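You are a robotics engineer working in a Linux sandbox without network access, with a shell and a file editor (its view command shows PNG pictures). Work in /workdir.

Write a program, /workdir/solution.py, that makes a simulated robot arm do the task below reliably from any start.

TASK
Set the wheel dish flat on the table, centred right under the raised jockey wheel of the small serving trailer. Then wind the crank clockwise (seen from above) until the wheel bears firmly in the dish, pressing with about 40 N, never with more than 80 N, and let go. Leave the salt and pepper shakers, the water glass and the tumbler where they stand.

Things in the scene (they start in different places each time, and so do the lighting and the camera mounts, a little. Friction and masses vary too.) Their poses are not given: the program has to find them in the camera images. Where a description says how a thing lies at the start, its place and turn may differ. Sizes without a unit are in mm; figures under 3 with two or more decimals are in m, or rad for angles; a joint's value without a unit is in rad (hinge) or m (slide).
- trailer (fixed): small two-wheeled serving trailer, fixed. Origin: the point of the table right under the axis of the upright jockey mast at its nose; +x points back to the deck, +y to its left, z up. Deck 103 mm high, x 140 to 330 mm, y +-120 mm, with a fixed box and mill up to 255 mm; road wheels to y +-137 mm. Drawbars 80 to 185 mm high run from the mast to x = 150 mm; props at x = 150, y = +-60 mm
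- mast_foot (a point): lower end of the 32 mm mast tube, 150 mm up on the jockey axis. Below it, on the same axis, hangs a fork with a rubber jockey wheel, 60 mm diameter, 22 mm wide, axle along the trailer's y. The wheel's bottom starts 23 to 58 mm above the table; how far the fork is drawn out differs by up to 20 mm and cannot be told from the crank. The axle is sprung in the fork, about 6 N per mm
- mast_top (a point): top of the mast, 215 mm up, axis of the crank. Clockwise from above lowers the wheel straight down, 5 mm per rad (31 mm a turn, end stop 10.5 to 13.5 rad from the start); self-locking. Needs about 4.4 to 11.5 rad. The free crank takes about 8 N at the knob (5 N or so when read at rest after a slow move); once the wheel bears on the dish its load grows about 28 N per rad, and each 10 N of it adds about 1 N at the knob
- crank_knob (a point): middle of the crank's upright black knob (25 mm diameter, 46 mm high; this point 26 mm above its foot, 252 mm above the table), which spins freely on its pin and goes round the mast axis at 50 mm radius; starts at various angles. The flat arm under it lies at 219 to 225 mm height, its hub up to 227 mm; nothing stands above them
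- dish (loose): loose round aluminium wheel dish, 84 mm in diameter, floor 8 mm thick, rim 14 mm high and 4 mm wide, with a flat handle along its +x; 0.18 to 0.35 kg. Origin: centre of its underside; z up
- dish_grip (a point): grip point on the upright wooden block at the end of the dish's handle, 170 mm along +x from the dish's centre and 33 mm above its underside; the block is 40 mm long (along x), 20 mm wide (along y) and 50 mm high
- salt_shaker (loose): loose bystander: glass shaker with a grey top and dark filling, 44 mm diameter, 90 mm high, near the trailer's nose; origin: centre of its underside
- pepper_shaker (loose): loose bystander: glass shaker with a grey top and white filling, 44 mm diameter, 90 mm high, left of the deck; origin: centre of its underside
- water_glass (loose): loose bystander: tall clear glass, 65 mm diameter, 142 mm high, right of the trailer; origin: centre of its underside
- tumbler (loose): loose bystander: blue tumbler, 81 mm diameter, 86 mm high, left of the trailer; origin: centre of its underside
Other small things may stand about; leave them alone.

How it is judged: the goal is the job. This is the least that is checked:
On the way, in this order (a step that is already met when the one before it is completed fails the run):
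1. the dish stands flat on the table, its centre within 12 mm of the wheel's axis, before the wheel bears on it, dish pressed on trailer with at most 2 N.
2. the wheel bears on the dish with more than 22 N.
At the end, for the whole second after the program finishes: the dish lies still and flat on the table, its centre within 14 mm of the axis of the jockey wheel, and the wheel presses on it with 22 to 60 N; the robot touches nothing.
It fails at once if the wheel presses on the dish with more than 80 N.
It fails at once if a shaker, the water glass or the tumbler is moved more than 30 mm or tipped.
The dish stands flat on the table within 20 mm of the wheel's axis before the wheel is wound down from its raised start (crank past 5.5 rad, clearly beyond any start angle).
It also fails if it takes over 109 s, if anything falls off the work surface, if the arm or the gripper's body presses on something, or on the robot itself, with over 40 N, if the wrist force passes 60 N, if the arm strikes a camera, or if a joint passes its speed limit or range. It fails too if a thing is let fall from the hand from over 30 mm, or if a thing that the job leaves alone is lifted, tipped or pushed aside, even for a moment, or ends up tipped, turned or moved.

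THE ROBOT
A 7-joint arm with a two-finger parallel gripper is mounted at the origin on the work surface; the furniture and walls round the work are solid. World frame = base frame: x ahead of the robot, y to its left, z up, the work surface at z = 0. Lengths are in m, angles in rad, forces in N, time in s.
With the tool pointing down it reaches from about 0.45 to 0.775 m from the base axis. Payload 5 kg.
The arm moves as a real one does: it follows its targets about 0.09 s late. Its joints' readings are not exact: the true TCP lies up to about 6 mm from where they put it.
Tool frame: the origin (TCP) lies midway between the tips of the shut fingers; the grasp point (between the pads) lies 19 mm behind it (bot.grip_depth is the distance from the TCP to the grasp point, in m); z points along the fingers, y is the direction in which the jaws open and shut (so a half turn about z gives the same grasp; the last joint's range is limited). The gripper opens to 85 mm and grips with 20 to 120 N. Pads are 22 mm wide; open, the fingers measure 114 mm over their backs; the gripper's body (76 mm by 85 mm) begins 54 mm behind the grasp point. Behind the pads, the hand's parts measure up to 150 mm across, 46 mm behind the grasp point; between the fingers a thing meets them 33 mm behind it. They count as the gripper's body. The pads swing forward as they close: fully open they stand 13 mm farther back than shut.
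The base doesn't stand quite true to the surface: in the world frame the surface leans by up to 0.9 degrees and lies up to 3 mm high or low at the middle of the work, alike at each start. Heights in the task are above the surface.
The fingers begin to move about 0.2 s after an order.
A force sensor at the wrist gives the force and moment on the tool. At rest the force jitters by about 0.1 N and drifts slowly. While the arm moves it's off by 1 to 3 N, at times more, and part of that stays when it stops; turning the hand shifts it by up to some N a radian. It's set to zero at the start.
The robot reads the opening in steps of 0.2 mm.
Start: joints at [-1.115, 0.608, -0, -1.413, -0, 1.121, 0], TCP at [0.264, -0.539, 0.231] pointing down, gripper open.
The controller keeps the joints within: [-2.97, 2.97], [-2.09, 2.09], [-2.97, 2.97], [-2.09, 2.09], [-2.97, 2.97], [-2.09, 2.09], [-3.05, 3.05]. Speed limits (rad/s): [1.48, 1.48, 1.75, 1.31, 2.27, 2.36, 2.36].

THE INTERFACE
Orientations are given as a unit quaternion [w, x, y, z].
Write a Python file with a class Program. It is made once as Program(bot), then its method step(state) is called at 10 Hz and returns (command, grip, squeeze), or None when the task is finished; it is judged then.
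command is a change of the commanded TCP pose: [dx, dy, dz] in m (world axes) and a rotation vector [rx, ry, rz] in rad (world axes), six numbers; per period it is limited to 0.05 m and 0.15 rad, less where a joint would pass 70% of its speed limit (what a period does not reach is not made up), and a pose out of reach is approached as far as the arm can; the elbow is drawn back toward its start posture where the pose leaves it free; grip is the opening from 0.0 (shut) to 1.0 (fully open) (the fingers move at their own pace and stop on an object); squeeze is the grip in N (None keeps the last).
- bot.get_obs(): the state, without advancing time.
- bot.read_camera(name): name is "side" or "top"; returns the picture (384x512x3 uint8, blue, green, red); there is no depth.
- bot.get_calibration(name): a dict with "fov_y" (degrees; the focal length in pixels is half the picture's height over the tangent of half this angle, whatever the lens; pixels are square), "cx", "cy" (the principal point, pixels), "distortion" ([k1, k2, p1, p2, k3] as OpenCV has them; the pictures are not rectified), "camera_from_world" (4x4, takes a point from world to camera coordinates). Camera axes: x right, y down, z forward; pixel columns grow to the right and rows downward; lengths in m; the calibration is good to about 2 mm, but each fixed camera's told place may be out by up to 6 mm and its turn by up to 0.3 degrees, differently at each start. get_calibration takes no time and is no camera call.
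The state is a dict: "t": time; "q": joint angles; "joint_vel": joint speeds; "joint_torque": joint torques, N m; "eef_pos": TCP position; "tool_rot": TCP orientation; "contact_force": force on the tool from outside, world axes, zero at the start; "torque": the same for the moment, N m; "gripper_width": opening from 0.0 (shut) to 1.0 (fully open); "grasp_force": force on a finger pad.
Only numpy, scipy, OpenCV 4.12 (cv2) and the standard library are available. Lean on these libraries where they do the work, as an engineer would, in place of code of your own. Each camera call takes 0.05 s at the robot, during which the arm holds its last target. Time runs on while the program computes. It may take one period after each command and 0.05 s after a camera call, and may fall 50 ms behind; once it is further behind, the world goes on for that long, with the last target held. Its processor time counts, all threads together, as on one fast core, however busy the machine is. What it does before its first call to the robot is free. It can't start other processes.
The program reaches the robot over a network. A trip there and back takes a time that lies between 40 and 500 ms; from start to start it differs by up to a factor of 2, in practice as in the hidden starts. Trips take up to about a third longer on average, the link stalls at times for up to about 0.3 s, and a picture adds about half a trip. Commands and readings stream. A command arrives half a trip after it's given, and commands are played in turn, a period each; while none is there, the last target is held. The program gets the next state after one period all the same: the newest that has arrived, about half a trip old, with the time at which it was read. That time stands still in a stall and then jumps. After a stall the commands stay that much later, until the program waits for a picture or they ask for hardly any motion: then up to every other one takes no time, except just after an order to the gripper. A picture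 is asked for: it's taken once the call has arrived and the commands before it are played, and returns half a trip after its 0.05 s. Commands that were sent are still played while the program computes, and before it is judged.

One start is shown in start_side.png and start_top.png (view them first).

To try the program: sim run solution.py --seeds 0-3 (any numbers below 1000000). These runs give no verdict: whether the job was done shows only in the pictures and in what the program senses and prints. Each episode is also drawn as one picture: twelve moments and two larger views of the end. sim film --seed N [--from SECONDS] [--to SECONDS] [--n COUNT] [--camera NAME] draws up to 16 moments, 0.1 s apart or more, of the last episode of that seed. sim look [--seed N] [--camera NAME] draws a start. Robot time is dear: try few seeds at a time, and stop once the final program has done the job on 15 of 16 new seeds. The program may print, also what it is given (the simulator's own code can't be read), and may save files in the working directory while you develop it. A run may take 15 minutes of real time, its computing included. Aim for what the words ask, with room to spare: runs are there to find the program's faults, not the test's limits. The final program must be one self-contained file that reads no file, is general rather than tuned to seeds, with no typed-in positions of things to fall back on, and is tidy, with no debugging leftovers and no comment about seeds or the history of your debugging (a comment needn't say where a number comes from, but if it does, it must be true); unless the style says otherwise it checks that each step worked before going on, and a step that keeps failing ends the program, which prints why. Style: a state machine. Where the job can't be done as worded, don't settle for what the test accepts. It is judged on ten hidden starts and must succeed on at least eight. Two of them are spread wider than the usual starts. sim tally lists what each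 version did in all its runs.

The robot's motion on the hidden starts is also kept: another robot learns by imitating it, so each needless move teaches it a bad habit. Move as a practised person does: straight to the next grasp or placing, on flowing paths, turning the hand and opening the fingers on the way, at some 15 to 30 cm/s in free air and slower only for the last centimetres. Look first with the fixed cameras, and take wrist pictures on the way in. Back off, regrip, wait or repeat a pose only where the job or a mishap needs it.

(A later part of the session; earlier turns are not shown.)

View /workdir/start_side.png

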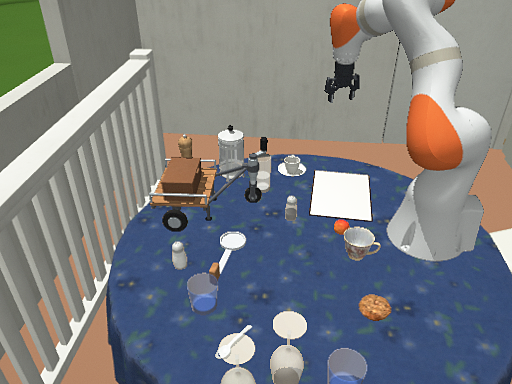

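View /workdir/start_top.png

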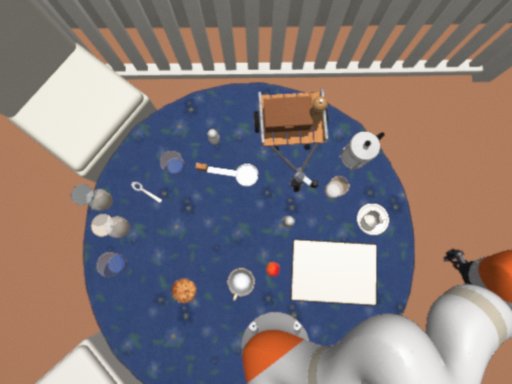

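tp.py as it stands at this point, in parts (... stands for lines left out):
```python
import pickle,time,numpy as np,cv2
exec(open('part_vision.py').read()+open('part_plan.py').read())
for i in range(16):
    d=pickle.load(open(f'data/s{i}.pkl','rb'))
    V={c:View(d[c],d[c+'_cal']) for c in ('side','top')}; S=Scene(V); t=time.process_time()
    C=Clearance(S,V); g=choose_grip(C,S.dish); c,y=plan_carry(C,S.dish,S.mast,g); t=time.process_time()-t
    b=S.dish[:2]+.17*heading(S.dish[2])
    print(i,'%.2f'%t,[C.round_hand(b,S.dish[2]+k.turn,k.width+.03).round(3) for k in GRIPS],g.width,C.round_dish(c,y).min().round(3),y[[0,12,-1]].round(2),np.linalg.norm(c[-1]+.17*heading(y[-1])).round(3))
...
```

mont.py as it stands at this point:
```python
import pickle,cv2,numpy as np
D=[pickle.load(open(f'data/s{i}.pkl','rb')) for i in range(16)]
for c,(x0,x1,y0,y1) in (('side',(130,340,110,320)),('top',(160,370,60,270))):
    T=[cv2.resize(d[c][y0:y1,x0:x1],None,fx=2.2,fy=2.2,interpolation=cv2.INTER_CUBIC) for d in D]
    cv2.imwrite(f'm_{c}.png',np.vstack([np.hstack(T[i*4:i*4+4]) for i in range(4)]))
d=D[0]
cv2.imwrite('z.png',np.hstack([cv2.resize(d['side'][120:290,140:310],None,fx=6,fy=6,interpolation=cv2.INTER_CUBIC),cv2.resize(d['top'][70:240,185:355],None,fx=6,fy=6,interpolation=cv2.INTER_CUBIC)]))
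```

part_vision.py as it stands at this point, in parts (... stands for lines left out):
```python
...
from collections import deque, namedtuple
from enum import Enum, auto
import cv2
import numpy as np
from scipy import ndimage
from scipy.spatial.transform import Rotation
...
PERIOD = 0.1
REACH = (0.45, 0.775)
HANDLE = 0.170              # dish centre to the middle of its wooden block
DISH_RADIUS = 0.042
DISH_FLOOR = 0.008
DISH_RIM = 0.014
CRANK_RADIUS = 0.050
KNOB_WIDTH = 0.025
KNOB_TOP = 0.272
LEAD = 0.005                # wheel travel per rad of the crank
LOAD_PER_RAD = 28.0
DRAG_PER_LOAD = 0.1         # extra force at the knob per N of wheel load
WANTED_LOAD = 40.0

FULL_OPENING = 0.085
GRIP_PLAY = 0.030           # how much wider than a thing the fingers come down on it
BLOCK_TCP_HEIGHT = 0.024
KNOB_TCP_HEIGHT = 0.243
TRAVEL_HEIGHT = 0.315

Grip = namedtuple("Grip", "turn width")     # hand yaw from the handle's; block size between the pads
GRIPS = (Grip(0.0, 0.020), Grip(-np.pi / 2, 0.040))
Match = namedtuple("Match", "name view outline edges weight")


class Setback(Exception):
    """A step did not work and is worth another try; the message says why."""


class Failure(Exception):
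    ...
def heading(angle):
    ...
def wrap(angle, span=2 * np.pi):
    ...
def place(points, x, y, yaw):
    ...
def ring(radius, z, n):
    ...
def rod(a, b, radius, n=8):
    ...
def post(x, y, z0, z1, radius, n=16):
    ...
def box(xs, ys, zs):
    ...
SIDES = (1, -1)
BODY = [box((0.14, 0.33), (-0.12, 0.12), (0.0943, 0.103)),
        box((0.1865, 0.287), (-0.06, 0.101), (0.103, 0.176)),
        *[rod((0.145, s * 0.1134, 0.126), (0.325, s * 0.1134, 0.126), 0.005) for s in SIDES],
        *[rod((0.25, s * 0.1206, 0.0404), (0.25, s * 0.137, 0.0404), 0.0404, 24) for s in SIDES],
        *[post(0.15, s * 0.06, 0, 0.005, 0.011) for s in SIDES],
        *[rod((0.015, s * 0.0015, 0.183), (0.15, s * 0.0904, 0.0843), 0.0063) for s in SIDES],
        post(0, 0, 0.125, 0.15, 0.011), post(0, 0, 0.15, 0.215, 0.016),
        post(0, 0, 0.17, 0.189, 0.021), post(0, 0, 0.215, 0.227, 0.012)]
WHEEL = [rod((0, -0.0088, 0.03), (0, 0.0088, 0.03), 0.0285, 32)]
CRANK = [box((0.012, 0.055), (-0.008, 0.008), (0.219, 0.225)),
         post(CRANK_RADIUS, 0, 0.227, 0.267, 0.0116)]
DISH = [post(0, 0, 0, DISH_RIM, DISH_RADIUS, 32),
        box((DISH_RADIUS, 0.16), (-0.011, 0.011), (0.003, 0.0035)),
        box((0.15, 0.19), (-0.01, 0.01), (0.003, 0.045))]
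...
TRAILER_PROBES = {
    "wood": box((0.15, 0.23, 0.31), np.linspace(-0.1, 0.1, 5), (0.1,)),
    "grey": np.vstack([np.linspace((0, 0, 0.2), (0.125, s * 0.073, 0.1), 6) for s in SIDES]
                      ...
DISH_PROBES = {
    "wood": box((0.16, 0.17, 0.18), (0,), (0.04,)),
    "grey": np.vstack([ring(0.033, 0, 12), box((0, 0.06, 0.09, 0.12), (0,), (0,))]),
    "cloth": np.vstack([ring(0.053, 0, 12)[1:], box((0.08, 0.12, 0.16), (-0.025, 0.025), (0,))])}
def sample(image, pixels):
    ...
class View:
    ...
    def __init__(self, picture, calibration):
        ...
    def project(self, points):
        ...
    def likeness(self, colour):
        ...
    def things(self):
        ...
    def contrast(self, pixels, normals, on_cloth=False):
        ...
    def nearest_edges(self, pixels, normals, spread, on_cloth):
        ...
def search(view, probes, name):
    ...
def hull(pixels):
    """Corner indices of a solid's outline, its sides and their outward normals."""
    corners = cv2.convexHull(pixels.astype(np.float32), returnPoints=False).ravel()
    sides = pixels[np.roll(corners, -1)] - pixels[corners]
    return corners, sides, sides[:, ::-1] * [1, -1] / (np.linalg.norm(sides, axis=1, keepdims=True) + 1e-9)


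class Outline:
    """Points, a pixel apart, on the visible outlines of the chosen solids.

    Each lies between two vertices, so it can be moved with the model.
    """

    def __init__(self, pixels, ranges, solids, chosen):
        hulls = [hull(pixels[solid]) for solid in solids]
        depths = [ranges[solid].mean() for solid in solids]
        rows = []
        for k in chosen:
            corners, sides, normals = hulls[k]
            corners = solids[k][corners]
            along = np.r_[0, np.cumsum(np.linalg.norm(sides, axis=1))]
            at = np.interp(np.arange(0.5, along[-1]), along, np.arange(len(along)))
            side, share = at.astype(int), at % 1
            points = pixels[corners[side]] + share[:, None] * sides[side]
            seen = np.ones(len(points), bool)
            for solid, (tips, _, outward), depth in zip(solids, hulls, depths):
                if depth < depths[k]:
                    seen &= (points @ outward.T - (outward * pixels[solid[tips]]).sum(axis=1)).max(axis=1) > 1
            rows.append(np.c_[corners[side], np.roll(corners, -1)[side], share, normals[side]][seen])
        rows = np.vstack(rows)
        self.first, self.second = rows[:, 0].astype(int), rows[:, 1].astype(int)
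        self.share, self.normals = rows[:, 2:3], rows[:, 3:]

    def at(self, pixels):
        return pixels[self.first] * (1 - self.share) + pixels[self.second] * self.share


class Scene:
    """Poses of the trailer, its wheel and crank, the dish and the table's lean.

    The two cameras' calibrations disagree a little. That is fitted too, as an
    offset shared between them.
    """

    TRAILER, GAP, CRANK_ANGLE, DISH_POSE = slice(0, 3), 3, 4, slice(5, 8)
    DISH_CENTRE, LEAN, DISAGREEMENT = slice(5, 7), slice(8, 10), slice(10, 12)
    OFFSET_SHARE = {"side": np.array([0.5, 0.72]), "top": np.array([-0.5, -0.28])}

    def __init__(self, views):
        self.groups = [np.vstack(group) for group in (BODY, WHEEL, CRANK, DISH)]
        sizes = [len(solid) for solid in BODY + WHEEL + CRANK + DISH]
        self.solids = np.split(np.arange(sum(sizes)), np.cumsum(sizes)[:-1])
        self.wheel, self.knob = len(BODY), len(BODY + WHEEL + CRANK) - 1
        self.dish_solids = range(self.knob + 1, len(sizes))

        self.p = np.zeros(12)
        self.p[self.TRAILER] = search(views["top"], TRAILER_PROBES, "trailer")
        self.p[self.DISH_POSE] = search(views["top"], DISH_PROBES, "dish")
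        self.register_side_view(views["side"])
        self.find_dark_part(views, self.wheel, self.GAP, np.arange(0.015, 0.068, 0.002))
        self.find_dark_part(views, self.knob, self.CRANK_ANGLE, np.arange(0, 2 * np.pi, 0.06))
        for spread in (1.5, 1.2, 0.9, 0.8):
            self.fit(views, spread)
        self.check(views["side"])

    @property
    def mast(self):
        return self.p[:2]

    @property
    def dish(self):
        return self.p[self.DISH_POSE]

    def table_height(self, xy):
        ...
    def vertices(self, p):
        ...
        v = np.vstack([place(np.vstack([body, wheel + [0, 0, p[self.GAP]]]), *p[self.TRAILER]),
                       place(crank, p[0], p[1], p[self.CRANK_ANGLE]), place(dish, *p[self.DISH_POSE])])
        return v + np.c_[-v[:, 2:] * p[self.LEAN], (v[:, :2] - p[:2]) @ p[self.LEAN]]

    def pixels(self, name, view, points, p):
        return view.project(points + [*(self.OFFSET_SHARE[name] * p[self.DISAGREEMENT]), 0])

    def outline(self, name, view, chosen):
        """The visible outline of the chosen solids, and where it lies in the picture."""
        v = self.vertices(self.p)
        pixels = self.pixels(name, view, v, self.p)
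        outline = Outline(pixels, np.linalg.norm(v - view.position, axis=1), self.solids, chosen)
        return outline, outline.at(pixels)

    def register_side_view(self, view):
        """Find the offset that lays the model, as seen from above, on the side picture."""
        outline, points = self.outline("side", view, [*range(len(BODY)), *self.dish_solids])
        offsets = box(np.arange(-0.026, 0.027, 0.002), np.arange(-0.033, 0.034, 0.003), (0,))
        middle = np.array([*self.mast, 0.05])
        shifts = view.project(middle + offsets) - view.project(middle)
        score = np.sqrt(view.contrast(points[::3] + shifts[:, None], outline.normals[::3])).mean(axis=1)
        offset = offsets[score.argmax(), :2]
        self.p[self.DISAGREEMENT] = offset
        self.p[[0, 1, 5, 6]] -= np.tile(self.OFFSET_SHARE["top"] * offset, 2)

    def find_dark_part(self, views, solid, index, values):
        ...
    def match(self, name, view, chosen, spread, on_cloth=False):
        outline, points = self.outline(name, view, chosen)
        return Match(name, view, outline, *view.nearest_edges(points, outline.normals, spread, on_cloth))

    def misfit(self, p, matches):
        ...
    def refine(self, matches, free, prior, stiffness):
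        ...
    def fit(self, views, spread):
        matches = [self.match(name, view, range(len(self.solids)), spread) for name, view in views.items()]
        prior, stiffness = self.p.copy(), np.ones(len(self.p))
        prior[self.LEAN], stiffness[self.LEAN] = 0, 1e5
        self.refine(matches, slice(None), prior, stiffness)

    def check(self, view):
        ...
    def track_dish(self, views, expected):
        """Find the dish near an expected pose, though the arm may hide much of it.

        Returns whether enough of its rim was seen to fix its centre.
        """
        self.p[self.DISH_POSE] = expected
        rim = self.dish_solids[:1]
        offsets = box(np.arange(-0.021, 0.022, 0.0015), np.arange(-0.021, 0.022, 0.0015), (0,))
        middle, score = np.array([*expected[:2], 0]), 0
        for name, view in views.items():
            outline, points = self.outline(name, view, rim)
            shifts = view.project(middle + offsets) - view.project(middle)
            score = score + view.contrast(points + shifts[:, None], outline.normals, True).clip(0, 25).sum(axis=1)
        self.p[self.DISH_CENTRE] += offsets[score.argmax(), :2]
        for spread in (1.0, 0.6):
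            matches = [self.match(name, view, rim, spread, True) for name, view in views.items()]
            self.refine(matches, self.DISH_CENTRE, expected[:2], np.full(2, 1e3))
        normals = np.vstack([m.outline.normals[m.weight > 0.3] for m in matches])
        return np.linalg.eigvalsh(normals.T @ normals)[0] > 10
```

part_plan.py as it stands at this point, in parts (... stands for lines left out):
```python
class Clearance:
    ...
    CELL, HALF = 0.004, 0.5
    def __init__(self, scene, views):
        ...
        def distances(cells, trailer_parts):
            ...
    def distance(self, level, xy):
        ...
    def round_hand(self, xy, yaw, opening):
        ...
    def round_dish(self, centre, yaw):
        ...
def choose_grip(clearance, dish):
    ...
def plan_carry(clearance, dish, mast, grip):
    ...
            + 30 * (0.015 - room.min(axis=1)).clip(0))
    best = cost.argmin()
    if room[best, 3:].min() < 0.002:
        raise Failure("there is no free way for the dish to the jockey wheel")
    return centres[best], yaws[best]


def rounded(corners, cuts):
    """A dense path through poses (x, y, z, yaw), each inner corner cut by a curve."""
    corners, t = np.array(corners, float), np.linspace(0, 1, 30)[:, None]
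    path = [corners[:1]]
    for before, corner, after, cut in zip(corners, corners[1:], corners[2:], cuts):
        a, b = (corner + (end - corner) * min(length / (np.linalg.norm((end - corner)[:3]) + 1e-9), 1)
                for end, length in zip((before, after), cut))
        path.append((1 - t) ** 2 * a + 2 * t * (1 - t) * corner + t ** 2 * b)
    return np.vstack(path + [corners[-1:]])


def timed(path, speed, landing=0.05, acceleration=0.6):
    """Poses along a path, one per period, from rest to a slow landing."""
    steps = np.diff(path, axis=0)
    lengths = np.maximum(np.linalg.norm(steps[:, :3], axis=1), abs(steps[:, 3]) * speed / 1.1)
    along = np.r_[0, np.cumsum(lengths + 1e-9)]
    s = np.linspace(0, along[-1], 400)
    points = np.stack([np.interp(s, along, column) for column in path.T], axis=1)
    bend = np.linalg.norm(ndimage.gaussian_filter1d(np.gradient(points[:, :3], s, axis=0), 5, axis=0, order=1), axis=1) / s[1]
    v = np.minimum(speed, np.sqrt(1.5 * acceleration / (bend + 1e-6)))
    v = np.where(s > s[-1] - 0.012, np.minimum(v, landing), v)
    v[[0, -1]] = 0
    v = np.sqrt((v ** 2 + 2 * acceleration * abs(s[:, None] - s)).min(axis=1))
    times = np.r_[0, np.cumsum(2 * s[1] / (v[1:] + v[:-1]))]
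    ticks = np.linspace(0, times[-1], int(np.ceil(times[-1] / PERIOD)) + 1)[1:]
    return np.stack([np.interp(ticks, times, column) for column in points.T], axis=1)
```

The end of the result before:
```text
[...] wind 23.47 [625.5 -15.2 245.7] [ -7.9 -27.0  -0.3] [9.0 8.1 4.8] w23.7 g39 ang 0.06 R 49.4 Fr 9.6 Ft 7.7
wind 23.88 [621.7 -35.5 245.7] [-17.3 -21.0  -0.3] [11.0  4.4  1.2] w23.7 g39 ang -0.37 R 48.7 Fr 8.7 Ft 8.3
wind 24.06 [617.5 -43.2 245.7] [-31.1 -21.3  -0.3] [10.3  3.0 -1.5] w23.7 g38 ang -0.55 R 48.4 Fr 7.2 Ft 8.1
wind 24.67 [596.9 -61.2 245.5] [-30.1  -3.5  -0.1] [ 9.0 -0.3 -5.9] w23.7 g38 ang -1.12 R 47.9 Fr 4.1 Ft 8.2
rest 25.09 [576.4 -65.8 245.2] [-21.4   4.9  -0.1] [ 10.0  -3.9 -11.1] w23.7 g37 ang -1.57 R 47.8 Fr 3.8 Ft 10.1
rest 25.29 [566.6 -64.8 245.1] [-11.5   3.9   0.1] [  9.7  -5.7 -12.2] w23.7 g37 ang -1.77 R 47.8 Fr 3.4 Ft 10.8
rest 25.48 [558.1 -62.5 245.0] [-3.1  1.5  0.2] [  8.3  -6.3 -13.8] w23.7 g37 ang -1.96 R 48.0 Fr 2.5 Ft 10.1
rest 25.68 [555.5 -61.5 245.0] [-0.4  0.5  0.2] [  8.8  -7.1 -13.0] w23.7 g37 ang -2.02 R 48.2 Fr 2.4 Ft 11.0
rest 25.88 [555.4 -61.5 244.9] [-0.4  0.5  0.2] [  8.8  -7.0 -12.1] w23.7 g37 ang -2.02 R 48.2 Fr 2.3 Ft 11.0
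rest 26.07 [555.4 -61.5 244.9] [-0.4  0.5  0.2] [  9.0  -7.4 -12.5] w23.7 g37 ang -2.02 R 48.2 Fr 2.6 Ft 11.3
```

```bash
cd /workdir; cat > t6.py <<'E'
import pickle,time,numpy as np,cv2,sys
exec(open('part_vision.py').read()+open('part_plan.py').read())
np.set_printoptions(precision=1,suppress=True,linewidth=190)
R={}
for i in range(16):
    d=pickle.load(open(f'data/s{i}.pkl','rb')); V={c:View(d[c],d[c+'_cal']) for c in ('side','top')}; S=Scene(V)
    for c in V:
      for oc in (True,False):
        m=S.match(c,V[c],S.dish_solids[:1],1.2,oc); r=-S.misfit(S.p,[m])/np.maximum(m.weight,1e-6); a=np.arctan2(*m.outline.normals.T[::-1])
        R.setdefault((c,oc),[]).append([np.median(r[(m.weight>.3)&(abs(wrap(a-k*np.pi/4))<.5)]) for k in range(8)])
for k in R: print(k,np.nanmean(R[k],0)*10,np.nanstd(R[k],0)*10)
e=pickle.load(open('data/e58153.pkl','rb')); T=[p[2] for p in e['pics'] if p[1]=='top']
T=[cv2.resize(t[165:215,200:320],None,fx=8,fy=8,interpolation=0) for t in T]
cv2.imwrite('z.png',np.vstack([np.hstack([t,cv2.cvtColor(np.clip(100+2*(t[...,0].astype(int)-t[...,2]),0,255).astype(np.uint8),8)]) for t in T]))
E
OMP_NUM_THREADS=1 python3 t6.py 2>/dev/null
```

View /workdir/z.png

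```text
('side', True) [-1.4 -1.8 -1.9 -1.8 -0.  -0.2  0.4 -0.9] [2.5 2.2 1.9 1.8 1.4 1.3 1.3 1.3]
('side', False) [ -2.7 -10.6  -2.5  -8.7  -1.8  -1.4  -1.8  -2.1] [2.3 4.4 1.5 4.9 1.8 1.2 1.8 1.4]
('top', True) [7.8 6.8 6.2 6.8 5.8 5.4 5.7 6.8] [2.7 1.5 1.9 1.9 2.5 1.8 2.4 1.9]
('top', False) [2.  0.6 0.4 1.1 2.1 1.3 0.1 1.7] [1.6 1.1 0.9 1.6 1.8 1.2 1.7 1.2]
```

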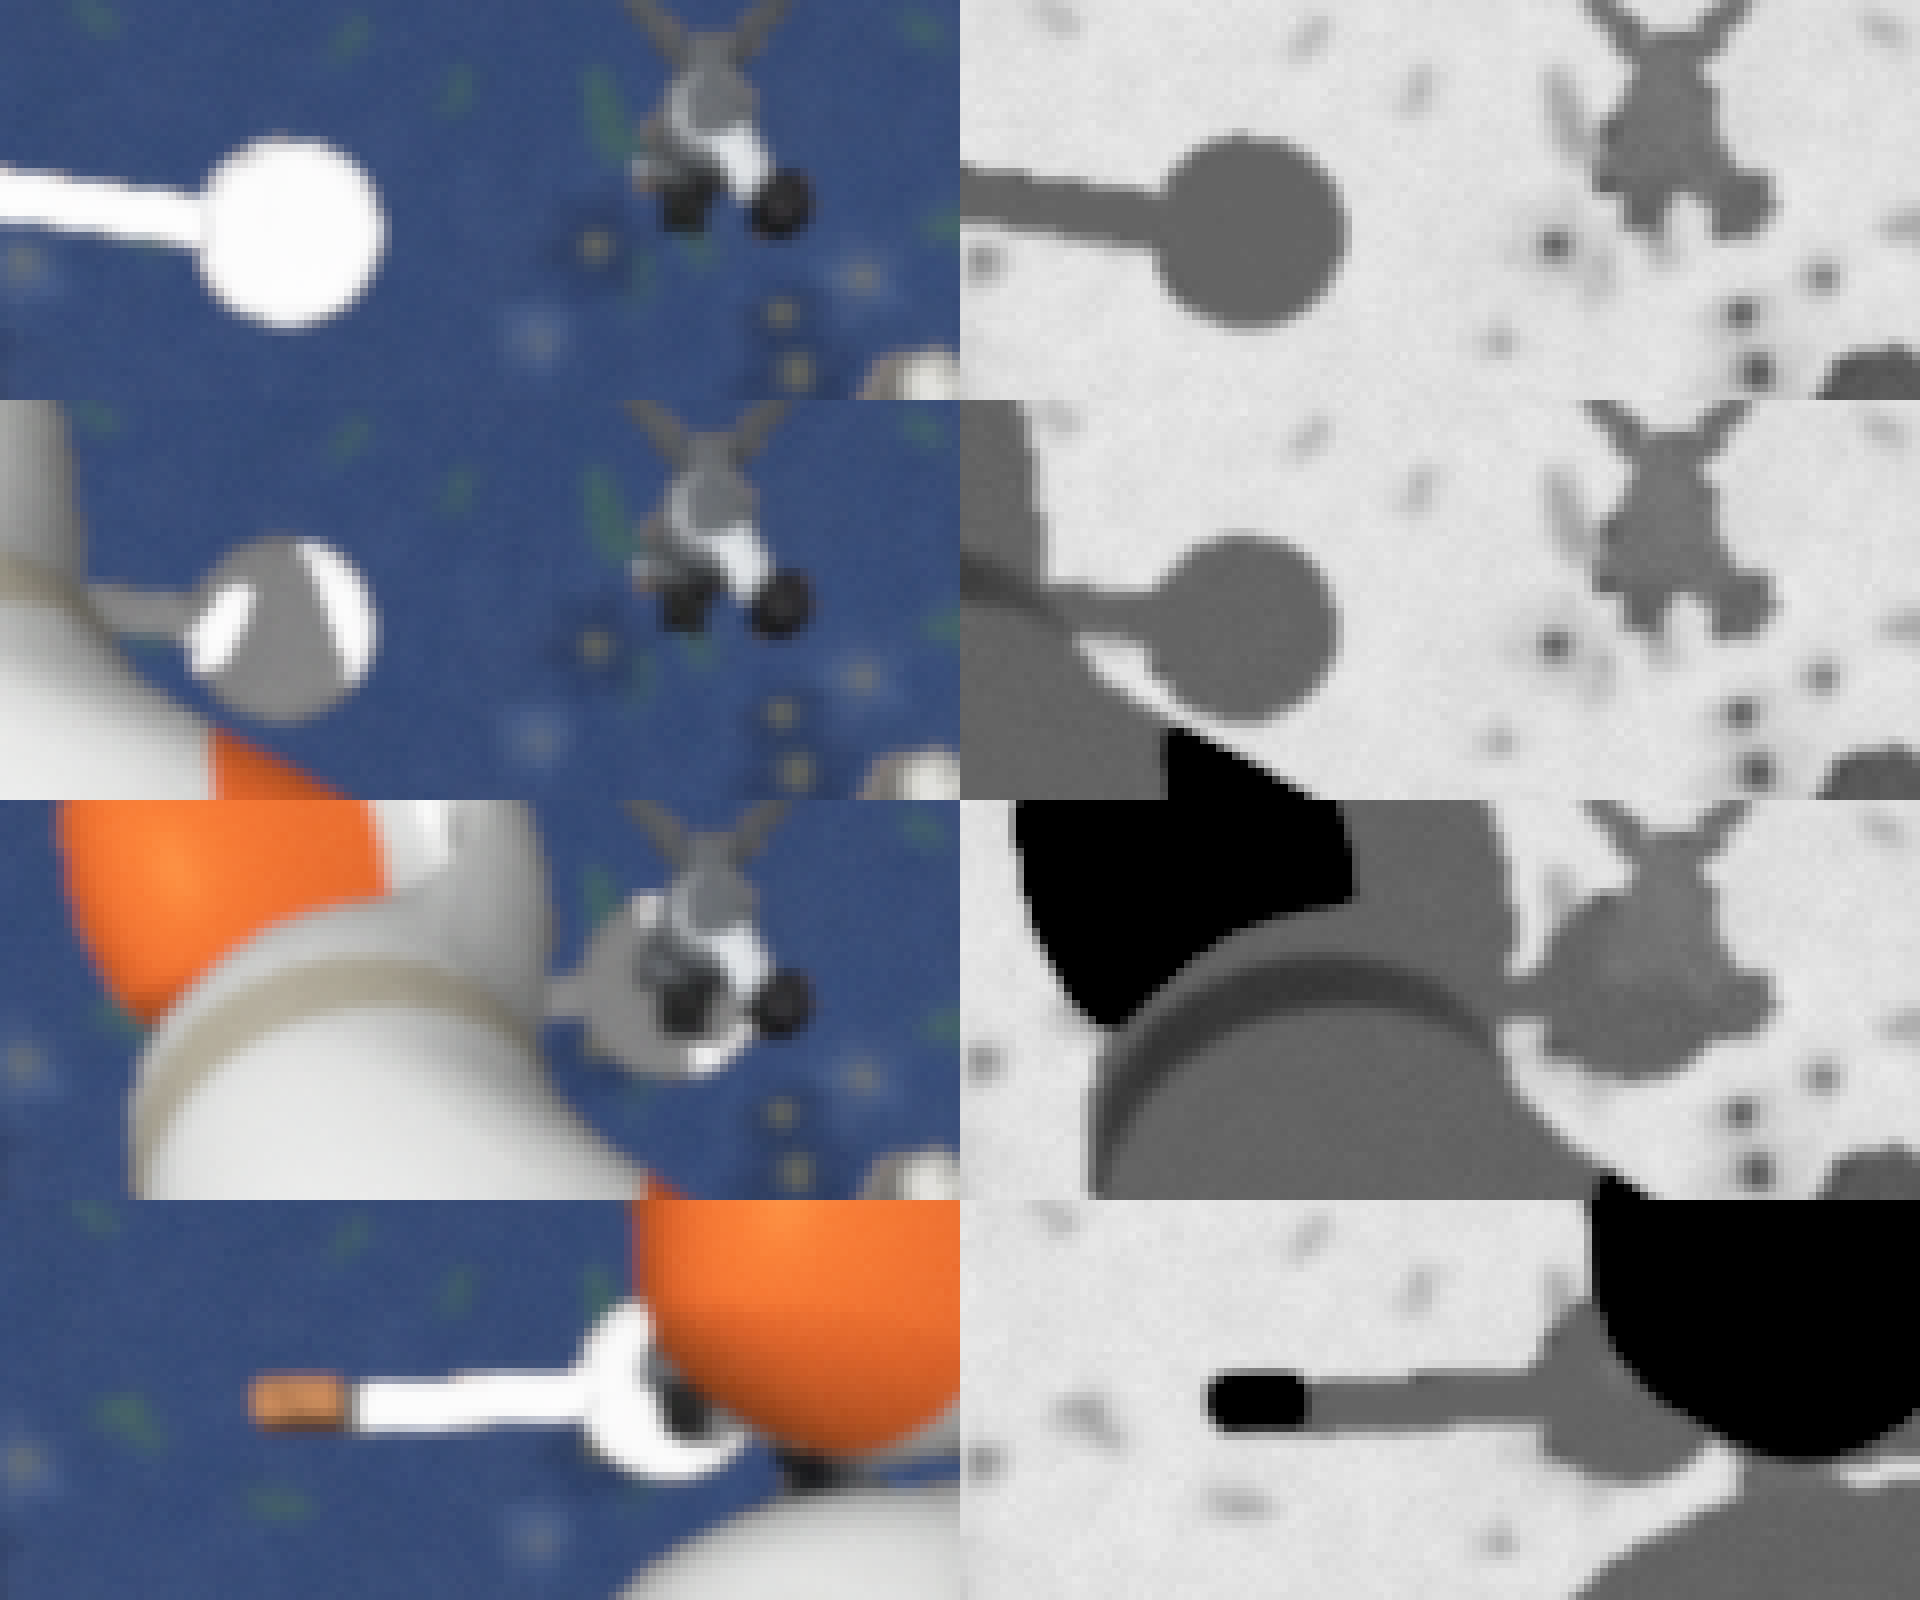

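```bash
cd /workdir; python3 - <<'E'
s=open('part_vision.py').read()
s=s.replace('''        return Match(name, view, outline, *view.nearest_edges(points, outline.normals, spread, on_cloth))
''','''        bloom = self.BLOOM[name] * outline.normals if on_cloth else 0
        edges, weight = view.nearest_edges(points + bloom, outline.normals, spread, on_cloth)
        return Match(name, view, outline, edges - bloom, weight)
''')
s=s.replace('''-0.28])}
''','''-0.28])}
    BLOOM = {"side": -0.1, "top": 0.55}     # pixels by which the dish looks larger than it is
''')
s=s.replace('''        matches = [self.match(name, view, range(len(self.solids)), spread) for name, view in views.items()]
''','''        others = [k for k in range(len(self.solids)) if k != self.rim]
        matches = [self.match(name, view, chosen, spread, on_cloth) for name, view in views.items()
                   for chosen, on_cloth in ((others, False), ([self.rim], True))]
''')
s=s.replace('''        self.wheel, self.knob = len(BODY), len(BODY + WHEEL + CRANK) - 1
        self.dish_solids = range(self.knob + 1, len(sizes))
''','''        self.wheel, self.rim = len(BODY), len(BODY + WHEEL + CRANK)
        self.knob = self.rim - 1
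''')
s=s.replace("*self.dish_solids]","*range(self.rim, len(self.solids))]").replace("        rim = self.dish_solids[:1]\n","").replace("view, rim","view, [self.rim]")
s=s.replace("np.arange(0.015, 0.068, 0.002)","np.arange(0.008, 0.068, 0.002)")
s=s.replace("def outline(self, name, view, chosen)","def outline(self, name, view, chosen)")
s=s.replace('''        hulls = [hull(pixels[solid]) for solid in solids]''','''        hulls = [hull(pixels[solid]) for solid in solids]''')
open('part_vision.py','w').write(s)

s=open('part_plan.py').read()
s=s[:s.index('def rounded(')]+'''def rounded(corners, cuts):
    """A dense path through points; each inner corner is cut by its (before, after) lengths."""
    corners, t = np.array(corners, float), np.linspace(0, 1, 30)[:, None]
    path = [corners[:1]]
    for before, corner, after, cut in zip(corners, corners[1:], corners[2:], cuts):
        a, b = (corner + (end - corner) * min(length / (np.linalg.norm(end - corner) + 1e-9), 1)
                for end, length in zip((before, after), cut))
        path.append((1 - t) ** 2 * a + 2 * t * (1 - t) * corner + t ** 2 * b)
    return resampled(np.vstack(path + [corners[-1:]]))[1]


def resampled(path, n=300):
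    """Distances along a path of points or poses, evenly spaced, and the path at them."""
    along = np.r_[0, np.cumsum(np.linalg.norm(np.diff(path[:, :3], axis=0), axis=1) + 1e-9)]
    s = np.linspace(0, along[-1], n)
    return s, np.stack([np.interp(s, along, column) for column in path.T], axis=1)


def turning(points, first, last, clear_start, clear_end):
    """Poses along points, the yaw changing smoothly except on a stretch at each end."""
    s = resampled(points)[0]
    share = ((s - clear_start) / max(s[-1] - clear_start - clear_end, 0.02)).clip(0, 1)
    return np.c_[points, first + (last - first) * (share + share ** 2 * (3 - 2 * share)) / 2]


def timed(path, speed, landing=0.06, acceleration=0.7, turn_rate=1.25):
    """Poses (x, y, z, yaw) along a path, one per period, from rest to a slow landing."""
    s, poses = resampled(path)
    slope = np.gradient(poses, s, axis=0)
    bend = np.linalg.norm(ndimage.gaussian_filter1d(slope[:, :3], 4, axis=0, order=1), axis=1) / s[1]
    v = np.minimum(np.sqrt(2 * acceleration / (bend + 1e-6)), turn_rate / (abs(slope[:, 3]) + 1e-6))
    v = np.minimum(v, np.where(s > s[-1] - 0.012, landing, speed))
    v[[0, -1]] = 0
    v = np.sqrt((v ** 2 + 2 * acceleration * abs(s[:, None] - s)).min(axis=1))
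    times = np.r_[0, np.cumsum(2 * s[1] / (v[1:] + v[:-1]))]
    ticks = np.linspace(0, times[-1], int(np.ceil(times[-1] / PERIOD)) + 1)[1:]
    return np.stack([np.interp(ticks, times, column) for column in poses.T], axis=1)
'''
open('part_plan.py','w').write(s)
E
cat > part_ctl.py <<'E'


# ------------------------------------------------------------------- crank

class Crank:
    """What the hand feels of the crank: the axis it circles and the wheel's load.

    Turns are counted clockwise from the angle at which the cameras saw the crank.
    """

    GIVE = 1 / 25000        # m per N that the hand yields beyond what the joints read

    def __init__(self, axis, start_angle, seen_contact):
        self.seen_axis, self.axis = axis, axis
        self.start_angle = start_angle
        self.seen_contact, self.contact = seen_contact, seen_contact
        self.points, self.forces = np.empty((0, 2)), np.empty((0, 2))
        self.turn, self.side_force, self.drag = 0.0, 0.0, 0.0

    @property
    def load(self):
        return LOAD_PER_RAD * max(self.turn - self.contact, 0)

    def turn_at(self, xy, near):
        x, y = xy - self.axis
        return near + wrap(self.start_angle - np.arctan2(y, x) - near)

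    def point_at(self, turn):
        return self.axis + CRANK_RADIUS * heading(self.start_angle - turn)

    def update(self, xy, force):
        self.points, self.forces = np.vstack([self.points, xy]), np.vstack([self.forces, force])
        self.fit_axis()
        x, y = (self.points - self.axis).T
        angles = np.arctan2(y, x)
        turns = np.unwrap(wrap(self.start_angle - angles))
        drags = (self.forces * heading(angles + np.pi / 2)).sum(axis=1)
        self.turn, self.drag, self.side_force = turns[-1], drags[-1], force @ heading(angles[-1])
        moving = np.r_[False, np.diff(turns) > 0.015] & (turns > turns[0] + 0.25)
        if moving.sum() > 5:
            self.fit_contact(turns[moving], drags[moving])

    def fit_axis(self):
        """Fit a circle of the crank's radius to where the knob has been, recent points first."""
        weights = 0.95 ** np.arange(len(self.points))[::-1] / 0.0003 ** 2
        prior = 1 / 0.005 ** 2
        for _ in range(3):
            arms = self.points + self.GIVE * self.forces - self.axis
            radii = np.linalg.norm(arms, axis=1)
            outward = arms / radii[:, None]
            weighted = outward.T * weights
            self.axis = self.axis + np.linalg.solve(
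                weighted @ outward + prior * np.eye(2),
                weighted @ (radii - CRANK_RADIUS) + prior * (self.seen_axis - self.axis))

    def fit_contact(self, turns, drags):
        """Find the turn at which the drag begins to climb, given where the cameras expect it."""
        apart = turns[:, None] - turns
        # The unknown free drag, an offset of the sensor, its slow wander and its jitter.
        noise = 9 + 0.5 * np.cos(apart) + 0.06 * np.exp(-abs(apart) / 0.7) + 0.12 * np.eye(len(turns))
        contacts = self.seen_contact + np.arange(-2, 2.001, 0.04)
        slopes = LOAD_PER_RAD * DRAG_PER_LOAD * np.array([0.85, 1, 1.15])
        errors = drags - FREE_DRAG - slopes[:, None, None] * (turns - contacts[:, None]).clip(0)
        misfit = (errors @ np.linalg.inv(noise) * errors).sum(axis=-1)
        belief = np.exp((misfit.min() - misfit) / 2).sum(axis=0)
        belief *= (1 + ((contacts - self.seen_contact) / 0.5) ** 2) ** -3
        self.contact = belief @ contacts / belief.sum()


# ----------------------------------------------------------- state machine

class Arm:
    """The readings, the commanded pose (x, y, z, yaw; tool down) and the poses still to send."""

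    def __init__(self, state):
        self.read(state)
        self.target = self.pose.copy()
        self.queue = deque()
        self.opening, self.squeeze = FULL_OPENING, LIGHT_SQUEEZE

    def read(self, state):
        x, y, _ = Rotation.from_quat(state["tool_rot"], scalar_first=True).apply([1, 0, 0])
        expected = state["q"][0] - state["q"][6]
        self.pose = np.r_[state["eef_pos"], expected + wrap(np.arctan2(y, x) - expected)]
        self.time = state["t"]
        self.force = np.asarray(state["contact_force"], float)
        self.width = state["gripper_width"] * FULL_OPENING
        self.grasp_force = state["grasp_force"]
        self.resting = np.abs(state["joint_vel"]).max() < 0.02

    def follow(self, path, speed):
        self.queue.extend(timed(np.array(path), speed))

    def hold(self, periods):
        self.queue.extend([self.target] * periods)

    def fingers(self, opening, squeeze=None):
        self.opening, self.squeeze = opening, squeeze or self.squeeze

    def holds(self, width):
        return abs(self.width - width) < 0.006 and self.grasp_force > 8

    def command(self):
        pose = self.queue.popleft() if self.queue else self.target
        change, self.target = pose - self.target, pose
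        return [*change[:3], 0.0, 0.0, change[3]], min(self.opening / FULL_OPENING, 1.0), self.squeeze


def hand_yaw(yaw, xy, near):
    """Of the yaws that give the same grasp, the nearest one well within the last joint's range."""
    azimuth = np.arctan2(xy[1], xy[0])
    same = azimuth + wrap(yaw - azimuth, np.pi) + np.pi * np.array([-1, 0, 1])
    same = same[abs(same - azimuth) < 2.2]
    return same[abs(same - near).argmin()]


class State(Enum):
    LOOK = auto()
    REACH_DISH = auto()
    GRIP_DISH = auto()
    LOCATE_HELD_DISH = auto()
    CARRY_DISH = auto()
    SET_DOWN = auto()
    REACH_KNOB = auto()
    GRIP_KNOB = auto()
    CHECK_DISH = auto()
    CHECK_KNOB = auto()
    WIND = auto()
    LET_GO = auto()
    WITHDRAW = auto()
    GO_BACK = auto()
    DONE = auto()


class Program:
    """Each state has a method of its name, which runs once the queued poses have
    been sent and returns the next state. A setback leads back to a fresh look.
    """

    def __init__(self, bot):
        self.bot = bot
        self.arm = self.home = self.scene = self.crank = None
        self.state, self.periods = State.LOOK, 0
        self.setbacks = 0
        self.knob_missed = False
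        self.hand_offset = np.zeros(2)      # the hand's place for the cameras, less its reading

    def step(self, state):
        if self.arm is None:
            self.arm = Arm(state)
            self.home = self.arm.pose.copy()
        self.arm.read(state)
        try:
            self.guard()
            while not self.arm.queue and self.state is not State.DONE and self.advance():
                pass
        except Failure as failure:
            print(f"Stopped in {self.state.name}: {failure}")
            return None
        if self.state is State.DONE:
            return None
        return self.arm.command()

    def advance(self):
        """Run the current state; tell whether it led to another."""
        try:
            following = getattr(self, self.state.name.lower())()
        except Setback as setback:
            self.setbacks += 1
            if self.setbacks > RETRIES:
                raise Failure(f"{setback}, after {RETRIES} fresh tries") from None
            print(f"Trying again after {self.state.name}: {setback}")
            following = State.GO_BACK
        changed = following is not self.state
        self.state, self.periods = following, 0 if changed else self.periods + 1
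        return changed

    def guard(self):
        if np.linalg.norm(self.arm.force) > 55:
            raise Failure("the force on the hand is too high")
        if self.arm.time > 105:
            raise Failure("the time is up")

    def view(self, name):
        return View(self.bot.read_camera(name), self.bot.get_calibration(name))

    def wait(self, periods, reason):
        """Stay in this state, but not for ever."""
        if self.periods > periods:
            raise Setback(reason)
        return self.state

    def arrived(self):
        """Whether the hand is coming down on its goal; makes up for motion the arm dropped."""
        arm = self.arm
        error = arm.pose - arm.target
        if np.linalg.norm(error[:2]) < 0.0006 and abs(error[3]) < 0.02 and -0.001 < error[2] < 0.04:
            return True
        if arm.resting and self.periods % 15 == 14:
            goal, arm.target = arm.target, arm.pose.copy()
            arm.follow([arm.target, goal], 0.05)
        return False

    def above_table(self, xy, height):
        return np.r_[xy - self.hand_offset, height + self.scene.table_height(xy)]

    def fly_to(self, goal, yaw, descent):
        """Arc over the crank and come straight down on a goal, turning the hand on the way."""
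        start, over = self.arm.target, np.r_[goal[:2], TRAVEL_HEIGHT]
        azimuths = np.arctan2([start[1], goal[1]], [start[0], goal[0]])
        span = np.linalg.norm(goal[:2] - start[:2])
        if start[2] > 0.2:      # from the start pose, swing round the base
            corner = np.mean(REACH) * 0.9 * heading(azimuths @ [0.7, 0.3])
            cut, lift = (0.25, 0.3 * span), 0
        else:
            corner, cut, lift = start[:2], (0.15, 0.55 * span), 0.09
        points = rounded([start[:3], np.r_[corner, TRAVEL_HEIGHT], over, goal],
                         [cut, (min(descent, 0.4 * span), descent)])
        self.arm.follow(turning(points, start[3], yaw, lift, over[2] - goal[2] - 0.6 * descent), 0.3)

    def dish_error(self):
        return np.linalg.norm(self.scene.dish[:2] - self.scene.mast)

    # -- the dish

    def look(self):
        views = {name: self.view(name) for name in ("side", "top")}
        self.scene = Scene(views)
        if self.dish_error() < CENTRED:
            return State.REACH_KNOB
        if self.scene.gap < DISH_RIM + 0.003:
            raise Failure("the jockey wheel is too low for the dish to pass under it")
        self.clearance = Clearance(self.scene, views)
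        self.grip = choose_grip(self.clearance, self.scene.dish)
        return State.REACH_DISH

    def reach_dish(self):
        dish = self.scene.dish
        block = dish[:2] + HANDLE * heading(dish[2])
        yaw = hand_yaw(dish[2] + self.grip.turn, block, np.arctan2(block[1], block[0]))
        self.arm.fingers(self.grip.width + GRIP_PLAY)
        self.fly_to(self.above_table(block, BLOCK_TCP_HEIGHT), yaw, 0.17)
        return State.GRIP_DISH

    def grip_dish(self):
        if not self.arrived():
            return self.wait(40, "the hand did not get to the dish's handle")
        self.arm.fingers(0, DISH_SQUEEZE)
        self.arm.hold(5)
        return State.LOCATE_HELD_DISH

    def locate_held_dish(self):
        """The closing fingers pull the dish to the hand, which shows where the hand truly is."""
        scene, before, views = self.scene, self.scene.dish.copy(), {}
        for name in ("top", "side"):
            views[name] = self.view(name)
            if scene.track_dish(views, before):
                jaws = heading(self.arm.target[3] + np.pi / 2)
                self.hand_offset = self.hand_offset + jaws * (jaws @ (scene.dish[:2] - before[:2]))
                return State.CARRY_DISH
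        scene.dish[:] = before      # hidden by the arm; it is checked once it has been set down
        return State.CARRY_DISH

    def carry_dish(self):
        arm, scene = self.arm, self.scene
        if not arm.holds(self.grip.width):
            return self.wait(12, "the fingers missed the dish's handle")
        if np.linalg.norm(arm.pose[:3] - arm.target[:3]) > 0.001 and arm.resting:
            arm.target = arm.pose.copy()
        centres, yaws = plan_carry(self.clearance, scene.dish, scene.mast, self.grip)
        lever = np.r_[arm.target[:2] + self.hand_offset - centres[0], 0]
        hands = centres + [place(lever, 0, 0, yaw - yaws[0])[:2] for yaw in yaws]
        heights = arm.target[2] + scene.table_height(hands) - scene.table_height(hands[0])
        path = np.c_[hands - self.hand_offset, heights, arm.target[3] + yaws - yaws[0]]
        lift = np.clip((scene.gap - DISH_RIM) / 2, HOVER, 0.008)
        arm.follow([path[0], *(path[1:-1] + [0, 0, lift, 0]), path[-1] + [0, 0, HOVER, 0]], 0.18)
        self.placed, self.table_level = np.r_[scene.mast, yaws[-1]], heights[-1]
        self.hanging = []
        return State.SET_DOWN

    def set_down(self):
        """Sink until the table bears the dish. The arm is very stiff and its readings
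        are late, so the target never runs far ahead of them and the grip is light.
        """
        arm = self.arm
        if not arm.holds(self.grip.width):
            raise Setback("the dish slipped from the fingers")
        self.hanging.append(arm.force[2])
        there = np.linalg.norm(arm.pose[:2] - arm.target[:2]) < 0.003
        if there and arm.force[2] > min(self.hanging) + 5:
            arm.fingers(max(self.grip.width, KNOB_WIDTH) + GRIP_PLAY)
            arm.hold(3)
            return State.REACH_KNOB
        if there:
            arm.fingers(0, LIGHT_SQUEEZE)
            z = max(arm.target[2] - 0.0004, min(arm.pose[2] - 0.0006, arm.target[2]))
            arm.queue.append(np.r_[arm.target[:2], z, arm.target[3]])
        return self.wait(70, "the dish did not meet the table")

    # -- the crank

    def reach_knob(self):
        """The jaws close along the knob's way, so that it can yield to them.

        After a miss they close along the crank's arm, which forgives the other error.
        """
        scene = self.scene
        knob = scene.mast + CRANK_RADIUS * heading(scene.crank_angle)
        yaw = hand_yaw(scene.crank_angle + self.knob_missed * np.pi / 2, knob, self.arm.target[3])
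        self.arm.fingers(max(self.arm.opening, KNOB_WIDTH + GRIP_PLAY))
        self.fly_to(self.above_table(knob, KNOB_TCP_HEIGHT), yaw, 0.04)
        return State.GRIP_KNOB

    def grip_knob(self):
        if not self.arrived():
            return self.wait(40, "the hand did not get to the knob")
        self.force_zero = self.arm.force
        self.arm.fingers(0, LIGHT_SQUEEZE)
        self.arm.hold(3)
        return State.CHECK_DISH

    def check_dish(self):
        if self.dish_error() >= CENTRED or self.setbacks == 0:
            if not self.scene.track_dish({"side": self.view("side")}, self.placed):
                raise Setback("the dish is not to be seen under the wheel")
            if self.dish_error() >= CENTRED:
                raise Setback(f"the dish stands {1000 * self.dish_error():.0f} mm off the wheel's axis")
        return State.CHECK_KNOB

    def check_knob(self):
        scene, earlier = self.scene, self.crank
        if not self.arm.holds(KNOB_WIDTH):
            self.knob_missed ^= self.periods > 12
            return self.wait(12, "the fingers missed the knob")
        contact = (scene.gap - DISH_FLOOR) / LEAD
        if earlier:     # a loaded wheel does not show how far it has been wound
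            turn = earlier.turn + wrap(earlier.start_angle - scene.crank_angle - earlier.turn)
            contact = earlier.contact - turn
        self.crank = Crank(scene.mast - self.hand_offset, scene.crank_angle, contact)
        self.rate, self.knob_level = 0.0, self.arm.target[2] - scene.table_height(self.arm.target[:2])
        return State.WIND

    def wind(self):
        arm, crank = self.arm, self.crank
        if not arm.holds(KNOB_WIDTH):
            raise Setback("the knob slipped from the fingers")
        force = arm.force - self.force_zero
        crank.update(arm.pose[:2], force[:2])
        if crank.drag > 25:
            raise Failure("the crank is jammed")
        sent = crank.turn_at(arm.target[:2], crank.turn + 1)
        left = crank.contact + WANTED_LOAD / LOAD_PER_RAD - sent
        if -0.35 < left < 0.06 and abs(sent - crank.turn) < 0.06:
            return State.LET_GO

        # Gently until the axis has been felt out, briskly while free, slower under load.
        limit = min(0.4 + 2 * abs(crank.turn), 2.0, max(1.0, left - 1.2), 0.3 + 1.2 * abs(left))
        if abs(crank.side_force) > 20 or sent - crank.turn > 1.5:
            limit = 0
        self.rate = np.clip(limit, self.rate - 0.5, self.rate + 0.2)
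        if not -0.35 < left < 0.02:
            sent += np.clip(left, -self.rate * PERIOD, self.rate * PERIOD)
        xy = crank.point_at(sent)
        self.knob_level += np.clip(force[2] * 2e-6, -1e-4, 1e-4)
        arm.fingers(0, KNOB_SQUEEZE if abs(crank.side_force) < 20 else None)
        arm.queue.append(np.r_[xy, self.knob_level + self.scene.table_height(xy), arm.target[3]])
        return self.wait(400, "the crank does not get round")

    def let_go(self):
        arm = self.arm
        arm.fingers(KNOB_WIDTH + GRIP_PLAY)
        arm.hold(3)
        arm.follow([arm.target, np.r_[arm.target[:2], TRAVEL_HEIGHT, arm.target[3]]], 0.2)
        return State.WITHDRAW

    def withdraw(self):
        if self.arm.pose[2] < KNOB_TOP + 0.015 or self.arm.grasp_force > 1:
            return self.wait(30, "the hand did not come clear of the knob")
        print(f"Done: dish {1000 * self.dish_error():.1f} mm off the axis, wheel load about {self.crank.load:.0f} N")
        return State.DONE

    def go_back(self):
        """Let go and return to the start pose, where the arm hides nothing."""
        arm = self.arm
        start = arm.target
        if np.linalg.norm(start - self.home) > 0.01:
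            arm.fingers(max(arm.opening, arm.width + GRIP_PLAY * (arm.opening == 0), 0.05))
            arm.hold(4)
            azimuths = np.arctan2([self.home[1], start[1]], [self.home[0], start[0]])
            corner = np.mean(REACH) * 0.9 * heading(azimuths @ [0.7, 0.3])
            rise = max(TRAVEL_HEIGHT - start[2], 0.01)
            points = rounded([start[:3], np.r_[start[:2], TRAVEL_HEIGHT], np.r_[corner, TRAVEL_HEIGHT], self.home[:3]],
                             [(0.5 * rise, 0.05), (0.15, 0.25)])
            arm.follow(turning(points, start[3], self.home[3], 0.6 * rise, 0), 0.3)
        return State.LOOK
E
python3 - <<'E'
s=open('/workdir/part_vision.py').read()
s=s.replace('''WANTED_LOAD = 40.0
''','''FREE_DRAG = 8.0             # force at the knob of the unloaded crank
WANTED_LOAD = 40.0
''').replace('''TRAVEL_HEIGHT = 0.315
''','''TRAVEL_HEIGHT = 0.315
HOVER = 0.002               # height from which the dish is lowered by feel
CENTRED = 0.007             # the dish is placed anew if it stands farther off the axis
DISH_SQUEEZE, KNOB_SQUEEZE, LIGHT_SQUEEZE = 90.0, 35.0, 20.0
RETRIES = 3
''').replace('''    @property
    def dish(self):''','''    @property
    def gap(self):
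        """Height of the wheel's bottom above the table."""
        return self.p[self.GAP]

    @property
    def crank_angle(self):
        return self.p[self.CRANK_ANGLE]

    @property
    def dish(self):''')
open('/workdir/part_vision.py','w').write(s)
E
cat > hooks.py <<'E'

import pickle as _pk
_P=Program
class Program(_P):
    def view(s,n):
        v=s.bot.read_camera(n); s.pics=getattr(s,'pics',[])+[(s.state.name,n,v)]; return View(v,s.bot.get_calibration(n))
    def step(s,st):
        r=_P.step(s,st); s.log=getattr(s,'log',[]); c=s.crank
        if s.scene is not None and not hasattr(s,'p0'): s.p0=s.scene.p.copy()
        s.log.append((s.state.name,st,s.arm.target.copy(),c and (c.turn,c.contact,c.side_force,c.drag,*c.axis),len(s.arm.queue)))
        if r is None:
            n='e%d'%(s.p0[0]*1e5); L=s.log
            _pk.dump(dict(log=L,pics=s.pics,p=s.p0,cal={n:s.bot.get_calibration(n) for n in('side','top')},zero=getattr(s,'force_zero',0)),open('data/%s.pkl'%n,'wb'))
            T={}
            for l in L:
                t=T.setdefault(l[0],[0,0]); t[0]+=1; t[1]=max(t[1],np.linalg.norm(l[1]['contact_force']))
            print(n,' '.join('%s:%d/%.0fN'%(k,*v) for k,v in T.items()))
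            z=[l[1]['eef_pos'][2] for l in L if l[0]=='GRIP_KNOB']
            if c and z: print('grip',s.grip.width,'off',(s.hand_offset*1e3).round(1),'axis-seen',((c.axis-c.seen_axis)*1e3).round(1),'dish',((s.scene.dish[:2]-s.scene.mast)*1e3).round(1),'gap %.1f contact-seen %.2f table %.1f'%(s.scene.gap*1e3,c.contact-c.seen_contact,(z[0]-s.table_level)*1e3),'lean',s.p0[8:10].round(4),'pics',len(s.pics))
        return r
E
cat > build.sh <<'E'
cat part_vision.py part_plan.py part_ctl.py > solution.py; cat solution.py hooks.py > dev.py
E
cat > mock.py <<'E'
import pickle,sys,numpy as np
from scipy.spatial.transform import Rotation as R
import solution as S
np.set_printoptions(precision=3,suppress=True,linewidth=190)
class B:
    def __init__(s,d): s.d=d
    def read_camera(s,n): return s.d[n]
    def get_calibration(s,n): return s.d[n+'_cal']
for i in range(16):
    P=S.Program(B(pickle.load(open(f'data/s{i}.pkl','rb')))); p=np.array([.264,-.539,.231,-1.115]); w=1; g=0; H=[p]*4; T={}; mx=0
    P.check_dish=lambda:S.State.CHECK_KNOB
    for k in range(1100):
        q=H[-4]; F=np.zeros(3); st=P.state.name
        if st=='SET_DOWN': F[2]=max(0,P.table_level-q[2])*5e4
        if st=='WIND':
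            c=P.scene.mast+[.002,0]; r=q[:2]-c; n=r/np.linalg.norm(r); F[:2]=np.array([-n[1],n[0]])*(8+2.8*max(0,P.crank.turn-P.crank.seen_contact-.5))
        wd=w if w>0 else (P.grip.width if q[2]<.1 else .025)/.085
        s=dict(t=k*.1,q=[np.arctan2(q[1],q[0]),0,0,0,0,0,np.arctan2(q[1],q[0])-q[3]],joint_vel=[1],eef_pos=q[:3],tool_rot=(R.from_euler('z',q[3])*R.from_euler('x',np.pi)).as_quat(scalar_first=True),contact_force=F,gripper_width=wd,grasp_force=20*(w==0))
        r=P.step(s)
        if r is None: break
        T[P.state.name]=T.get(P.state.name,0)+1; mx=max(mx,abs(r[0][5]))
        p=p+np.array(r[0])[[0,1,2,5]]; w=r[1]; H.append(p)
    print(i,T,round(mx,3),P.crank and P.crank.contact-P.crank.seen_contact)
E
sh build.sh; OMP_NUM_THREADS=1 python3 mock.py;  OMP_NUM_THREADS=1 python3 t5.py e58153 e58796
```

```text
Done: dish 181.7 mm off the axis, wheel load about 39 N
0 {'GRIP_DISH': 45, 'LOCATE_HELD_DISH': 5, 'SET_DOWN': 34, 'REACH_KNOB': 3, 'GRIP_KNOB': 23, 'CHECK_DISH': 3, 'WIND': 60, 'WITHDRAW': 11} 0.046 0.49404479654215194
Done: dish 214.6 mm off the axis, wheel load about 39 N
1 {'GRIP_DISH': 42, 'LOCATE_HELD_DISH': 5, 'SET_DOWN': 35, 'REACH_KNOB': 3, 'GRIP_KNOB': 23, 'CHECK_DISH': 3, 'WIND': 79, 'WITHDRAW': 11} 0.123 0.5241354307948036
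Done: dish 104.6 mm off the axis, wheel load about 38 N
2 {'GRIP_DISH': 43, 'LOCATE_HELD_DISH': 5, 'SET_DOWN': 31, 'REACH_KNOB': 3, 'GRIP_KNOB': 23, 'CHECK_DISH': 3, 'WIND': 68, 'WITHDRAW': 11} 0.079 0.5190716247447904
Done: dish 290.0 mm off the axis, wheel load about 39 N
3 {'GRIP_DISH': 46, 'LOCATE_HELD_DISH': 5, 'SET_DOWN': 39, 'REACH_KNOB': 3, 'GRIP_KNOB': 24, 'CHECK_DISH': 3, 'WIND': 75, 'WITHDRAW': 11} 0.123 0.5249177999732622
Done: dish 174.7 mm off the axis, wheel load about 39 N
4 {'GRIP_DISH': 42, 'LOCATE_HELD_DISH': 5, 'SET_DOWN': 29, 'REACH_KNOB': 3, 'GRIP_KNOB': 31, 'CHECK_DISH': 3, 'WIND': 63, 'WITHDRAW': 11} 0.123 0.5062509896563592
Done: dish 113.3 mm off the axis, wheel load about 39 N
5 {'GRIP_DISH': 41, 'LOCATE_HELD_DISH': 5, 'SET_DOWN': 29, 'REACH_KNOB': 3, 'GRIP_KNOB': 23, 'CHECK_DISH': 3, 'WIND': 67, 'WITHDRAW': 11} 0.092 0.5212832586598326
Done: dish 185.7 mm off the axis, wheel load about 39 N
6 {'GRIP_DISH': 46, 'LOCATE_HELD_DISH': 5, 'SET_DOWN': 34, 'REACH_KNOB': 3, 'GRIP_KNOB': 22, 'CHECK_DISH': 3, 'WIND': 74, 'WITHDRAW': 11} 0.039 0.5227896965910404
Done: dish 127.9 mm off the axis, wheel load about 39 N
7 {'GRIP_DISH': 46, 'LOCATE_HELD_DISH': 5, 'SET_DOWN': 31, 'REACH_KNOB': 3, 'GRIP_KNOB': 27, 'CHECK_DISH': 3, 'WIND': 66, 'WITHDRAW': 11} 0.123 0.5166091300258335
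Done: dish 240.2 mm off the axis, wheel load about 39 N
8 {'GRIP_DISH': 46, 'LOCATE_HELD_DISH': 5, 'SET_DOWN': 36, 'REACH_KNOB': 3, 'GRIP_KNOB': 24, 'CHECK_DISH': 3, 'WIND': 77, 'WITHDRAW': 11} 0.097 0.5215098752627059
Done: dish 180.3 mm off the axis, wheel load about 39 N
9 {'GRIP_DISH': 46, 'LOCATE_HELD_DISH': 5, 'SET_DOWN': 34, 'REACH_KNOB': 3, 'GRIP_KNOB': 33, 'CHECK_DISH': 3, 'WIND': 76, 'WITHDRAW': 11} 0.125 0.519550444106331
Done: dish 298.7 mm off the axis, wheel load about 39 N
10 {'GRIP_DISH': 45, 'LOCATE_HELD_DISH': 5, 'SET_DOWN': 40, 'REACH_KNOB': 3, 'GRIP_KNOB': 23, 'CHECK_DISH': 3, 'WIND': 61, 'WITHDRAW': 11} 0.12 0.5002181104893433
Done: dish 95.1 mm off the axis, wheel load about 39 N
11 {'GRIP_DISH': 43, 'LOCATE_HELD_DISH': 5, 'SET_DOWN': 28, 'REACH_KNOB': 3, 'GRIP_KNOB': 22, 'CHECK_DISH': 3, 'WIND': 61, 'WITHDRAW': 11} 0.122 0.49674798140443777
Done: dish 151.3 mm off the axis, wheel load about 39 N
12 {'GRIP_DISH': 45, 'LOCATE_HELD_DISH': 5, 'SET_DOWN': 31, 'REACH_KNOB': 3, 'GRIP_KNOB': 28, 'CHECK_DISH': 3, 'WIND': 56, 'WITHDRAW': 11} 0.122 0.47020010003042323
Done: dish 166.5 mm off the axis, wheel load about 38 N
13 {'GRIP_DISH': 43, 'LOCATE_HELD_DISH': 5, 'SET_DOWN': 31, 'REACH_KNOB': 3, 'GRIP_KNOB': 26, 'CHECK_DISH': 3, 'WIND': 53, 'WITHDRAW': 11} 0.124 0.45932575975154544
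Done: dish 308.2 mm off the axis, wheel load about 39 N
14 {'GRIP_DISH': 48, 'LOCATE_HELD_DISH': 5, 'SET_DOWN': 40, 'REACH_KNOB': 3, 'GRIP_KNOB': 23, 'CHECK_DISH': 3, 'WIND': 69, 'WITHDRAW': 11} 0.122 0.520363790752004
Done: dish 110.5 mm off the axis, wheel load about 39 N
15 {'GRIP_DISH': 43, 'LOCATE_HELD_DISH': 5, 'SET_DOWN': 30, 'REACH_KNOB': 3, 'GRIP_KNOB': 23, 'CHECK_DISH': 3, 'WIND': 60, 'WITHDRAW': 11} 0.111 0.49597515915269597
e58153 ('start', 'side') True [ 0.2 -0.9] 0.019
e58153 ('start', 'top') True [-0.3  1.3] 0.018
e58153 ('grip', 'side') True [2.5 3.1] 0.021
e58153 ('grip', 'top') True [0.9 4.4] 0.027
e58153 ('hover', 'side') False [ 2.3 -3.1] 0.017
e58153 ('set', 'side') True [2.3 4.6] 0.015
e58153 ('set', 'top') True [1.  3.7] 0.014
e58153 ('toknob', 'side') True [1.7 4.4] 0.025
e58153 ('toknob', 'top') True [-0.2  6.6] 0.017
e58153 ('rel', 'side') True [1.9 3.9] 0.017
e58796 ('start', 'side') True [0.1 0.4] 0.018
e58796 ('start', 'top') True [ 0.3 -0.8] 0.019
e58796 ('grip', 'side') False [0.4 0.1] 0.017
e58796 ('grip', 'top') True [ 0.2 -0.8] 0.017
e58796 ('hover', 'side') False [ 3.6 -5.7] 0.016
e58796 ('set', 'side') False [2.1 0.8] 0.016
e58796 ('set', 'top') False [ 2.7 -1.2] 0.017
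e58796 ('toknob', 'side') True [ 1.1 -0.9] 0.018
e58796 ('toknob', 'top') True [ 2.6 -0.7] 0.017
e58796 ('rel', 'side') True [ 1.1 -1.6] 0.019
```

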